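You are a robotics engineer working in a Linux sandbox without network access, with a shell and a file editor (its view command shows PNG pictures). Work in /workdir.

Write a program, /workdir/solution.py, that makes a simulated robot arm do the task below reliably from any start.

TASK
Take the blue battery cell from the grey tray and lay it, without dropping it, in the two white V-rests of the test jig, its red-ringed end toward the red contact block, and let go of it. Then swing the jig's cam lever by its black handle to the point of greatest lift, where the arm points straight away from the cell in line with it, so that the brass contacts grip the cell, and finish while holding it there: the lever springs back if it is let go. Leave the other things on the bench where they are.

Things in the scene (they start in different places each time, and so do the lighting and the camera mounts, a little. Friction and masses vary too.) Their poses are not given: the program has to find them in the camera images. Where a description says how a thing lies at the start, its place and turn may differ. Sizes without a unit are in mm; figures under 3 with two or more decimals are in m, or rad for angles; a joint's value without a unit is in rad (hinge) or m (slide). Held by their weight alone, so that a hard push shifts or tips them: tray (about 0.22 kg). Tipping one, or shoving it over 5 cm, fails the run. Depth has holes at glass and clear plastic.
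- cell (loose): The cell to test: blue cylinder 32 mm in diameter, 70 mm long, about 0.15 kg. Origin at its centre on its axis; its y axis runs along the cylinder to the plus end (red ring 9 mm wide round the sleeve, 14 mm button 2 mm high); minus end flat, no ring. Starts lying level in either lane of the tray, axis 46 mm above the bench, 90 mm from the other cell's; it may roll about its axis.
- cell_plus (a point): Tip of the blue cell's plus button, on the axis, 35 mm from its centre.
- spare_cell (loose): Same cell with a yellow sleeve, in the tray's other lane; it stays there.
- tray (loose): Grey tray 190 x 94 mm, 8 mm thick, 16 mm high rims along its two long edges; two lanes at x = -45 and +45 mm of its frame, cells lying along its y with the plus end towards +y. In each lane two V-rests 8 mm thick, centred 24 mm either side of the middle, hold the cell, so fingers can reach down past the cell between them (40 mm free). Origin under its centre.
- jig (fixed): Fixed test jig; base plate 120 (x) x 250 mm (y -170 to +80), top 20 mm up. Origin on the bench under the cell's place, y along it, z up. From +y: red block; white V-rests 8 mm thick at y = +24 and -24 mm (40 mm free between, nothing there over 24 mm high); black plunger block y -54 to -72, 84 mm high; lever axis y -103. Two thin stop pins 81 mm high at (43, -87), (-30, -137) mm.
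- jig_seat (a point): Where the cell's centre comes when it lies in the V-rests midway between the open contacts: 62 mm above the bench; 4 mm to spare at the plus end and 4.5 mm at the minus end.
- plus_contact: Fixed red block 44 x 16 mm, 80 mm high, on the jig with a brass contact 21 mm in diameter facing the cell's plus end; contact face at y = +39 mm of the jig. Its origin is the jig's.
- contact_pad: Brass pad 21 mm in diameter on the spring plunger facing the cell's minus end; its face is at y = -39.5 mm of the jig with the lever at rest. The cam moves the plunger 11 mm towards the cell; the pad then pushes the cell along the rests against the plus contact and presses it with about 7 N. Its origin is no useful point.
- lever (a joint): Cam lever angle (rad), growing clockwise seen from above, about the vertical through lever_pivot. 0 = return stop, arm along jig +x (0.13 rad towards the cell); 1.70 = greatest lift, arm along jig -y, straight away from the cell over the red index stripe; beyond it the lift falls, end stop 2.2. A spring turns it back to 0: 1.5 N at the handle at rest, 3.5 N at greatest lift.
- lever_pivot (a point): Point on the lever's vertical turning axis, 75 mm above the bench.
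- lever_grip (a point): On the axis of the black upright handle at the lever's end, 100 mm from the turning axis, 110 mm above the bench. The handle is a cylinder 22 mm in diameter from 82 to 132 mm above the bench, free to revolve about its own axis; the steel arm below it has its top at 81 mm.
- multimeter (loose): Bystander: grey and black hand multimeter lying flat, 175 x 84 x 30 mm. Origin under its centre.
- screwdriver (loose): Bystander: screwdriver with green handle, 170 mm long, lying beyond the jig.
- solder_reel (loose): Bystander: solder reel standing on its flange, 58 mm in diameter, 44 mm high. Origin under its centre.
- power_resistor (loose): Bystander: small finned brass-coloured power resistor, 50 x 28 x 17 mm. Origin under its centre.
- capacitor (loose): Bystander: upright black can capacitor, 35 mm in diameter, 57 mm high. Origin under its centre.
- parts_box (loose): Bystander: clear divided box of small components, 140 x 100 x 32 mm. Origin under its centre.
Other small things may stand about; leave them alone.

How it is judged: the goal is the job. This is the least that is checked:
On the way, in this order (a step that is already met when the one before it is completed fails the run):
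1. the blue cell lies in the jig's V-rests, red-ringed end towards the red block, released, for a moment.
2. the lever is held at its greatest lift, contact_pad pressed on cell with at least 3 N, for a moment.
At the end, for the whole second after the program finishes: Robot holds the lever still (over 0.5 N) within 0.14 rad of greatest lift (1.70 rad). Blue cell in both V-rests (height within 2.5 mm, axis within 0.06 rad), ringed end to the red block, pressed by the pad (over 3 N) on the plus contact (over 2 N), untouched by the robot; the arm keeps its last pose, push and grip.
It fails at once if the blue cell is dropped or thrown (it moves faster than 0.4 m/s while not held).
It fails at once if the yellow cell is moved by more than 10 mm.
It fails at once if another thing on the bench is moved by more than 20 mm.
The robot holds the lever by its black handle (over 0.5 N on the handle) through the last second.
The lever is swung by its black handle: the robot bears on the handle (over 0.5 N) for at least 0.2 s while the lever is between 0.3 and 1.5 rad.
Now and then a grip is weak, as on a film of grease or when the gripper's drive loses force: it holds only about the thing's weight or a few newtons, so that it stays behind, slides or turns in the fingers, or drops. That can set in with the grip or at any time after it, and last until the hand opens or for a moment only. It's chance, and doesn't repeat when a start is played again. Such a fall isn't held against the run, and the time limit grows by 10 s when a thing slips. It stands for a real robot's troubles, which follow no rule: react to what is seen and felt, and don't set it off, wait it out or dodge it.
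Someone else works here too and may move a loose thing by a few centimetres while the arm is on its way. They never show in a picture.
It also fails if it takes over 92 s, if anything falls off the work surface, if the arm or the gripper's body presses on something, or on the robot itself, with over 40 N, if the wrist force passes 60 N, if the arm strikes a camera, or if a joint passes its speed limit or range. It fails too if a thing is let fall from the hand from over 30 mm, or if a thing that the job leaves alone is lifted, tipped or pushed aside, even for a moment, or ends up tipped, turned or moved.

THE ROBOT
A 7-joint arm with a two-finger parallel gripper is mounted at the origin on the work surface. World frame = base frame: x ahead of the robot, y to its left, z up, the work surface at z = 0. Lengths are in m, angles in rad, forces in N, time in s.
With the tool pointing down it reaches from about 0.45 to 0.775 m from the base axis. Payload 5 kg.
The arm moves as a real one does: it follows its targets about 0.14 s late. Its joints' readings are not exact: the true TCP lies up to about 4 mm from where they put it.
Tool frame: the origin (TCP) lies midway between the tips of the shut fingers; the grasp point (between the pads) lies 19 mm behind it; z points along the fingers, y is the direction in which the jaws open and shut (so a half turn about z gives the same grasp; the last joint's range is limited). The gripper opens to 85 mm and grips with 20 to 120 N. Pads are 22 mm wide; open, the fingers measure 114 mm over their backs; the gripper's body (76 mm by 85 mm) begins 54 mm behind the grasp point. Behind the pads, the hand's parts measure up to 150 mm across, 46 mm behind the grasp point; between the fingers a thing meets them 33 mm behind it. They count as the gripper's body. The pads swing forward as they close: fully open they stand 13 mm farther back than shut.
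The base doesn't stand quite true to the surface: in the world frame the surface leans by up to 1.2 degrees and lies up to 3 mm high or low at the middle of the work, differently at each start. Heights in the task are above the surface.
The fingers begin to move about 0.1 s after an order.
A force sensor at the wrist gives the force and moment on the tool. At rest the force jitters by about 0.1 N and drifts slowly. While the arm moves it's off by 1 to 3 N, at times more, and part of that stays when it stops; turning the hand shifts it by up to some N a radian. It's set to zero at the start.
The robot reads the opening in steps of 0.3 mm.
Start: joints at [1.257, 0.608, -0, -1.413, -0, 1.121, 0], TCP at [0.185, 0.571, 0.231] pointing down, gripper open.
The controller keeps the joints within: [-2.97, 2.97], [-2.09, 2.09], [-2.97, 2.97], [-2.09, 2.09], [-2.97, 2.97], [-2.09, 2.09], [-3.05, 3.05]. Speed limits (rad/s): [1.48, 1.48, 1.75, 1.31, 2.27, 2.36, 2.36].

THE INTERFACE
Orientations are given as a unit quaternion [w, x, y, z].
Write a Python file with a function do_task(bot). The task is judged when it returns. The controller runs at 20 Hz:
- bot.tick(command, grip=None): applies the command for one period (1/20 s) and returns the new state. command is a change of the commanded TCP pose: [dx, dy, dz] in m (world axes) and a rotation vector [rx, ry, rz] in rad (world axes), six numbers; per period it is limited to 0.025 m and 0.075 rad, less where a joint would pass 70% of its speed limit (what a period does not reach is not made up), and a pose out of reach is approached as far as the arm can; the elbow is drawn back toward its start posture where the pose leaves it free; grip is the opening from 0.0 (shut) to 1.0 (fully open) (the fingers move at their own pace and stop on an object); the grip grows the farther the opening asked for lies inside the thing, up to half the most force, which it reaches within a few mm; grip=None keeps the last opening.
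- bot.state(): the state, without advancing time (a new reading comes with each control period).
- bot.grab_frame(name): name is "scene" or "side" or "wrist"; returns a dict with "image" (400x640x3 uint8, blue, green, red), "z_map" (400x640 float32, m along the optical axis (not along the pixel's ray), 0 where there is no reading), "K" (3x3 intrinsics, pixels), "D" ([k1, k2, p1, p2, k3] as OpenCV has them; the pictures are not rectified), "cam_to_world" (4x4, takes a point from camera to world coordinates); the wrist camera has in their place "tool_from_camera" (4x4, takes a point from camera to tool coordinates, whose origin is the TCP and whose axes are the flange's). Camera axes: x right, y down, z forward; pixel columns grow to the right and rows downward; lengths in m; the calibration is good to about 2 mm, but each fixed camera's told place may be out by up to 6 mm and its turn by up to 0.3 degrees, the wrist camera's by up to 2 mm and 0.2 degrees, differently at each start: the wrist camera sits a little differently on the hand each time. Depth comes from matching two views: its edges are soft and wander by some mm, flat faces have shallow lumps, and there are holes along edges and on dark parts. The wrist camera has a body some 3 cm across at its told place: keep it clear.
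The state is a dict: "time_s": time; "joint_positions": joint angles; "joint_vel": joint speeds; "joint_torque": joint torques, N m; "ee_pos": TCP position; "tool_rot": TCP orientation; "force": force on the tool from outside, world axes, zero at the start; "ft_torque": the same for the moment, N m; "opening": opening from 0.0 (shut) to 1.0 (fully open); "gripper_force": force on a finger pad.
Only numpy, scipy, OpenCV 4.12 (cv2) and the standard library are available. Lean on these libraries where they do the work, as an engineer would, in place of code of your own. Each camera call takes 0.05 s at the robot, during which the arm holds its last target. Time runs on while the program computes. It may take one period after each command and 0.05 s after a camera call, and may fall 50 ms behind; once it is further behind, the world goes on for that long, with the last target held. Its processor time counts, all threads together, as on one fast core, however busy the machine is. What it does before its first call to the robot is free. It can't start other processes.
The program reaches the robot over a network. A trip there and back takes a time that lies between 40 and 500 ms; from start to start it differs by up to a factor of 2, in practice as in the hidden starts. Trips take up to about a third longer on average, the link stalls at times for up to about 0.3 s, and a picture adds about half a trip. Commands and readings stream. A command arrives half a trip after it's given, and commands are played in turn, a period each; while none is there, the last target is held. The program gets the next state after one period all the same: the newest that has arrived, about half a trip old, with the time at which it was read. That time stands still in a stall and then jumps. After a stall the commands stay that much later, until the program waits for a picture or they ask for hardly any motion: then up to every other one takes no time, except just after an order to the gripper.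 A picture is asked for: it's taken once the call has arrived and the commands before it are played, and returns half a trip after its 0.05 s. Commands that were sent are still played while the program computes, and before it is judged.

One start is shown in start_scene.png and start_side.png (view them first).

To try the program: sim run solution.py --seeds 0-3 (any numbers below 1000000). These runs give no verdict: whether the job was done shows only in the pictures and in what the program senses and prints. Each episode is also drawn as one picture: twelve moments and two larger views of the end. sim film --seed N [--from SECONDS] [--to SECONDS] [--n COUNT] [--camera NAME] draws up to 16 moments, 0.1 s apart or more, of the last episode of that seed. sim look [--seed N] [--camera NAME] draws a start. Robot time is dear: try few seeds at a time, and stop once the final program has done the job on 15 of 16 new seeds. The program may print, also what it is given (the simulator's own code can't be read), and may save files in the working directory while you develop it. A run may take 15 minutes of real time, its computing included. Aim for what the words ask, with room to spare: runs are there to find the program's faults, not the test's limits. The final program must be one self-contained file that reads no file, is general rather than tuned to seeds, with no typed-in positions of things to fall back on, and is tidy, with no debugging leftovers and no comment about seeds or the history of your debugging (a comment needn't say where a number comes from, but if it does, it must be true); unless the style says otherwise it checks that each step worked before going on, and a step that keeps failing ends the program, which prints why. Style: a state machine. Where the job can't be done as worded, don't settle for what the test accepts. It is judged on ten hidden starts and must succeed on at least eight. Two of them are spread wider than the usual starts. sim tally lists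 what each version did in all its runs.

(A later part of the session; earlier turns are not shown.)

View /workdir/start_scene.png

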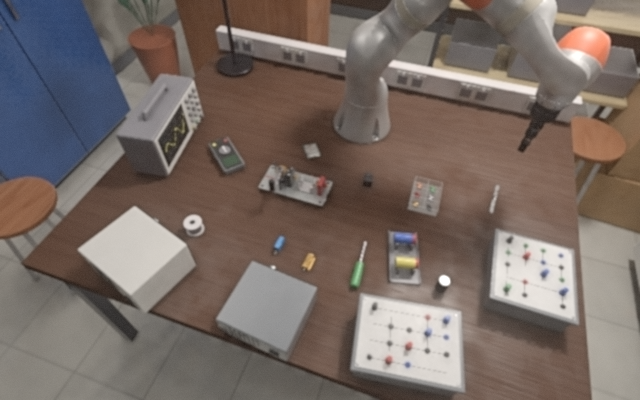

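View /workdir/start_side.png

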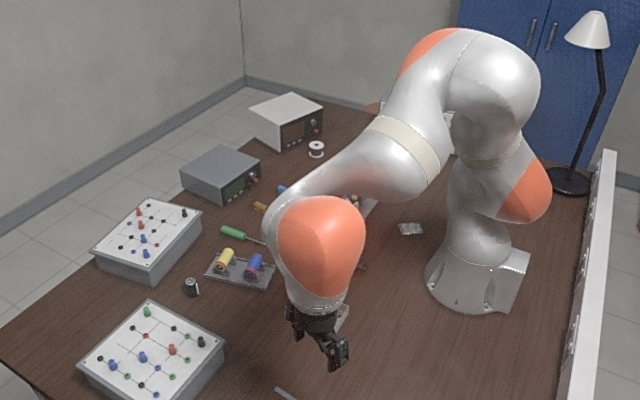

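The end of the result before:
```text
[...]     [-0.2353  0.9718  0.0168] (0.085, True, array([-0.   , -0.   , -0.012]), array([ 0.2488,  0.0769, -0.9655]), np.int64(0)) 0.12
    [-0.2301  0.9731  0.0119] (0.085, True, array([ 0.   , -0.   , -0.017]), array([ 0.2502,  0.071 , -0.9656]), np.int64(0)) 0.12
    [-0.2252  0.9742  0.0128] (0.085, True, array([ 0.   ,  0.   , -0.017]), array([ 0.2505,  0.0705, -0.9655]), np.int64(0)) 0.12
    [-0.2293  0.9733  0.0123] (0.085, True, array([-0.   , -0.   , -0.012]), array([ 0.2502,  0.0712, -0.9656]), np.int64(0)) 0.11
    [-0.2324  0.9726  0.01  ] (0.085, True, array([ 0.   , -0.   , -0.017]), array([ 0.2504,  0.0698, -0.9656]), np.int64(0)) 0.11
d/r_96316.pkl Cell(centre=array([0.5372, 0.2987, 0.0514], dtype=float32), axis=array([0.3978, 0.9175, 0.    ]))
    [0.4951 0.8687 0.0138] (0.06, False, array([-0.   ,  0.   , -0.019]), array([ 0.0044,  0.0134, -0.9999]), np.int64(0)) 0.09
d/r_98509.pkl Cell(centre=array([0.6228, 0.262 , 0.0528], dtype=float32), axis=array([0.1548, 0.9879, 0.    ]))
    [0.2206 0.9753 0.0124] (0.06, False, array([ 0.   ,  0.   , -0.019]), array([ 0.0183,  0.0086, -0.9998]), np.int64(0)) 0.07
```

```bash
cd /workdir; cat > x3.py <<'E'
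_e0=_extra
def _extra(j):
    _e0(j); st=j.arm.step; done=[]
    def step(pose=None,opening=None):
        if j.state.__name__=='swing_lever' and j.lever_angle>1.2 and not done: done.append(1); opening=0.034; print('      FORCED HANDLE SLACK')
        st(pose,opening)
    j.arm.step=step
E
run(){ (cat solution.py hook.py x2.py $3; echo "PLAN=$2") > dev.py; sim run dev.py --seeds $1 | grep -v -e 'match' -e 'jig True' ; }
run 7 "[('t',.012)]"; run 8 "[('j',.075)]" x3.py
```

```text
seed 7: stopped at 14.20 s: the program stopped with an error, or used up its computing time (14.2 s, 0.12 s of it while the program computed)
  peaks (forces smoothed over 0.04 s; joint_speed as a share of its limit): {'wrist_N': 2.93, 'joint_speed': 0.37}
  printed:
    Traceback (most recent call last):
      File "/workdir/dev.py", line 990, in do_task
        try: j.run()
             ~~~~~^^
      File "/workdir/dev.py", line 656, in run
        self.state = self.state()
                     ~~~~~~~~~~^^
      File "/workdir/dev.py", line 827, in carry_cell
        if not self.travel(self.seat_pose(HOVER), self.lost_cell):
               ~~~~~~~~~~~^^^^^^^^^^^^^^^^^^^^^^^^^^^^^^^^^^^^^^^
      File "/workdir/dev.py", line 674, in travel
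        if end.p[2] < clear - 0.003 and not arm.move(Pose(np.r_[end.p[:2], clear], end.R), stop=stop):
                                            ~~~~~~~~^^^^^^^^^^^^^^^^^^^^^^^^^^^^^^^^^^^^^^^^^^^^^^^^^
      File "/workdir/dev.py", line 523, in move
        self.step(pose, opening)
        ~~~~~~~~~^^^^^^^^^^^^^^^
      File "/workdir/dev.py", line 1009, in step
        k,d=PLAN[len(done)]; dj=np.linalg.norm(p[:2]-j.jig.p[:2]); dt=np.linalg.norm(p[:2]-j.grasp.p[:2])
                                                                                           ^^^^^^^^^
    AttributeError: 'Grasp' object has no attribute 'p'
      0.0 s  survey
      0.3 s  locate_jig
      4.8 s  inspect_cell
          cell in jig [ 17.5 317.2  46.6] [-0.668  0.744  0.003]
      7.6 s  reach_cell
     11.0 s  grip_cell
     11.8 s  lift_cell
          held [  0.1  -1.1 -19. ] [ 1.    -0.002  0.005] [0.0001 0.0011] open 31.1 gf 25.6
     13.4 s  carry_cell
    peaks {'locate_jig': 3.9, 'inspect_cell': 1.8, 'reach_cell': 2.0, 'grip_cell': 2.6, 'lift_cell': 2.7} give [0. 0.] end F [ 0.5874 -0.2248  1.2307] 0.031143442622950816 25.617319643497467
    maxq [1.26 0.98 0.13 1.8  0.1  1.12 1.64]
    tag 80020
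seed 7 drawn, picture: /workdir/pics/film_13_7.png
1 run
seed 8: stopped at 14.71 s: the program stopped with an error, or used up its computing time (14.71 s, 0.23 s of it while the program computed)
  peaks (forces smoothed over 0.04 s; joint_speed as a share of its limit): {'wrist_N': 4.1, 'joint_speed': 0.36}
  printed:
    Traceback (most recent call last):
      File "/workdir/dev.py", line 990, in do_task
        try: j.run()
             ~~~~~^^
      File "/workdir/dev.py", line 656, in run
        self.state = self.state()
                     ~~~~~~~~~~^^
      File "/workdir/dev.py", line 827, in carry_cell
        if not self.travel(self.seat_pose(HOVER), self.lost_cell):
               ~~~~~~~~~~~^^^^^^^^^^^^^^^^^^^^^^^^^^^^^^^^^^^^^^^
      File "/workdir/dev.py", line 674, in travel
        if end.p[2] < clear - 0.003 and not arm.move(Pose(np.r_[end.p[:2], clear], end.R), stop=stop):
                                            ~~~~~~~~^^^^^^^^^^^^^^^^^^^^^^^^^^^^^^^^^^^^^^^^^^^^^^^^^
      File "/workdir/dev.py", line 523, in move
        self.step(pose, opening)
        ~~~~~~~~~^^^^^^^^^^^^^^^
      File "/workdir/dev.py", line 1019, in step
        st(pose,opening)
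        ~~^^^^^^^^^^^^^^
      File "/workdir/dev.py", line 1009, in step
        k,d=PLAN[len(done)]; dj=np.linalg.norm(p[:2]-j.jig.p[:2]); dt=np.linalg.norm(p[:2]-j.grasp.p[:2])
                                                                                           ^^^^^^^^^
    AttributeError: 'Grasp' object has no attribute 'p'
      0.0 s  survey
      0.3 s  locate_jig
      5.2 s  inspect_cell
          cell in jig [140.7 353.3  46.4] [ 0.329  0.944 -0.002]
      8.3 s  reach_cell
     11.9 s  grip_cell
     12.7 s  lift_cell
          held [ -0.2  -1.3 -19. ] [1.    0.009 0.001] [0.0002 0.0029] open 31.1 gf 25.8
     13.9 s  carry_cell
    peaks {'locate_jig': 5.5, 'inspect_cell': 1.7, 'reach_cell': 1.9, 'grip_cell': 3.9, 'lift_cell': 3.5} give [0. 0.] end F [0.2941 0.2305 1.5465] 0.031143442622950816 25.79294353723526
    maxq [1.26 1.06 0.07 1.7  0.03 1.14 1.78]
    tag 55255
seed 8 drawn, picture: /workdir/pics/film_14_8.png
1 run
```

```bash
cd /workdir; sed -i 's/j.grasp.p\[/j.grasp.pose.p[/' x2.py
run(){ (cat solution.py hook.py x2.py $3; echo "PLAN=$2") > dev.py; sim run dev.py --seeds $1 | grep -v -e 'match' -e 'jig True' ; }
run 7 "[('t',.012)]"; run 8 "[('j',.075)]" x3.py
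```

```text
seed 7: ran (77.05 s, 0.17 s of it while the program computed)
  peaks (forces smoothed over 0.04 s; joint_speed as a share of its limit): {'wrist_N': 9.43, 'joint_speed': 0.7}
  printed:
      0.0 s  survey
      0.3 s  locate_jig
      4.8 s  inspect_cell
          cell in jig [ 17.5 317.2  46.6] [-0.668  0.744  0.003]
      7.6 s  reach_cell
     11.0 s  grip_cell
     11.8 s  lift_cell
          held [  0.1  -1.1 -19. ] [ 1.    -0.002  0.005] [0.0001 0.0011] open 31.1 gf 25.6
     13.4 s  carry_cell
          FORCED DROP t 0.012 14.1417
             the cell fell on the way
     14.5 s  search_cell
     16.2 s  inspect_cell
          cell in jig [124.9 389.5  17.1] [-0.26   0.966  0.003]
     19.5 s  reach_cell
     25.2 s  grip_cell
     25.9 s  lift_cell
          held [ -0.1  -1.3 -11.5] [-0.004 -1.     0.007] [0.0005 0.0052] open 68.8 gf 27.0
     27.2 s  return_to_tray
          touch True after 4.2
     34.8 s  withdraw
     36.1 s  inspect_cell
          cell in jig [ 17.3 315.8  46.7] [-0.688  0.726 -0.012]
     38.9 s  reach_cell
     42.3 s  grip_cell
     43.1 s  lift_cell
             the cell stayed behind
     44.1 s  withdraw
     45.8 s  inspect_cell
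          cell in jig [ 17.  315.   46.8] [-0.676  0.737 -0.009]
     47.3 s  reach_cell
     50.7 s  grip_cell
     51.6 s  lift_cell
          held [  0.1  -1.2 -18.9] [ 1.     0.004 -0.003] [0.0001 0.0005] open 31.1 gf 25.6
     52.9 s  carry_cell
          held [  0.2  -1.2 -19. ] [ 1.     0.    -0.006] [0.0002 0.0033] open 31.1 gf 25.6
     56.3 s  lower_cell
          held [  0.2  -1.1 -19. ] [ 1.     0.002 -0.007] [0.     0.0002] open 31.1 gf 25.6
     58.8 s  lay_cell
          touch True after 1.5
     61.2 s  release_cell
     62.7 s  check_seat
          cell in jig [ 0.   0.5 62.4] [-0.008  1.    -0.002]
          handle -0.012247738738119907
     66.1 s  reach_handle
     69.0 s  grip_handle
     70.0 s  swing_lever
     74.9 s  hold_lever
    The cell lies in the jig and the lever is held at its greatest lift.
    peaks {'locate_jig': 3.9, 'inspect_cell': 2.0, 'reach_cell': 2.0, 'grip_cell': 5.4, 'lift_cell': 4.8, 'carry_cell': 3.9, 'search_cell': 2.9, 'return_to_tray': 3.3, 'withdraw': 3.6, 'lower_cell': 2.1, 'lay_cell': 2.0, 'release_cell': 3.5, 'check_seat': 1.8, 'reach_handle': 2.1, 'grip_handle': 3.2, 'swing_lever': 10.0, 'hold_lever': 7.5} give [0.0006 0.    ] end F [ 6.0598 -3.6081  0.7506] 0.02105889929742389 30.581330358982086
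    maxq [1.26 1.19 0.28 1.84 0.25 1.43 1.64]
    tag 80020
seed 7 drawn, picture: /workdir/pics/film_15_7.png
1 run
seed 8: ran (84.07 s, 0.23 s of it while the program computed)
  peaks (forces smoothed over 0.04 s; joint_speed as a share of its limit): {'wrist_N': 11.61, 'joint_speed': 0.59}
  printed:
      0.0 s  survey
      0.3 s  locate_jig
      5.2 s  inspect_cell
          cell in jig [140.7 353.2  46.4] [ 0.314  0.949 -0.007]
      8.3 s  reach_cell
     11.8 s  grip_cell
     12.6 s  lift_cell
          held [  0.   -1.4 -19. ] [ 1.     0.024 -0.008] [0.     0.0087] open 31.1 gf 26.3
     13.9 s  carry_cell
          FORCED DROP j 0.075 15.8167
             the cell fell on the way
     16.2 s  search_cell
     18.0 s  inspect_cell
          cell in jig [169.1 -48.9  16.6] [0.705 0.71  0.004]
     19.9 s  reach_cell
     26.0 s  grip_cell
     26.9 s  lift_cell
          held [ -0.6  -1.4 -11.7] [ 0.004 -1.     0.01 ] [0.0007 0.0075] open 68.8 gf 26.9
     28.4 s  return_to_tray
          touch True after 4.1
     37.2 s  withdraw
     38.5 s  inspect_cell
          cell in jig [138.9 352.8  46.2] [0.339 0.941 0.002]
     41.4 s  reach_cell
     44.7 s  grip_cell
     45.5 s  lift_cell
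          held [ -0.1  -1.4 -19.2] [ 1.    -0.002  0.005] [0.0002 0.0023] open 31.1 gf 25.8
     46.9 s  carry_cell
          held [ -0.1  -1.3 -19.3] [1.    0.004 0.007] [0.0001 0.0014] open 31.1 gf 25.8
     50.7 s  lower_cell
          held [ -0.1  -1.4 -19.2] [1.    0.006 0.005] [0.0001 0.0014] open 31.1 gf 25.8
     53.0 s  lay_cell
          touch True after 0.8
     54.6 s  release_cell
     56.0 s  check_seat
          cell in jig [ 0.5  1.  62.6] [-0.011  1.     0.001]
          handle -0.00859454354838185
     59.3 s  reach_handle
     62.1 s  grip_handle
     63.2 s  swing_lever
          FORCED HANDLE SLACK
             the lever jammed or the grip on its handle gave way
     66.2 s  return_lever
     70.0 s  leave_handle
     71.5 s  check_seat
          cell in jig [ 0.4  3.7 62.5] [-0.012  1.     0.002]
          handle -0.011816843440175973
     73.2 s  reach_handle
     76.0 s  grip_handle
     77.0 s  swing_lever
     82.0 s  hold_lever
    The cell lies in the jig and the lever is held at its greatest lift.
    peaks {'locate_jig': 4.8, 'inspect_cell': 3.4, 'reach_cell': 3.2, 'grip_cell': 6.2, 'lift_cell': 6.0, 'carry_cell': 4.1, 'search_cell': 2.5, 'return_to_tray': 4.3, 'withdraw': 6.8, 'lower_cell': 2.7, 'lay_cell': 4.9, 'release_cell': 12.0, 'check_seat': 2.7, 'reach_handle': 2.9, 'grip_handle': 4.6, 'swing_lever': 8.7, 'return_lever': 8.3, 'leave_handle': 2.2, 'hold_lever': 6.3} give [0.0003 0.    ] end F [-0.1774 -6.1086 -0.1407] 0.02105889929742389 31.200106143951416
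    maxq [1.26 1.23 0.27 1.82 0.27 1.5  1.78]
    tag 55255
seed 8 drawn, picture: /workdir/pics/film_16_8.png
1 run
```

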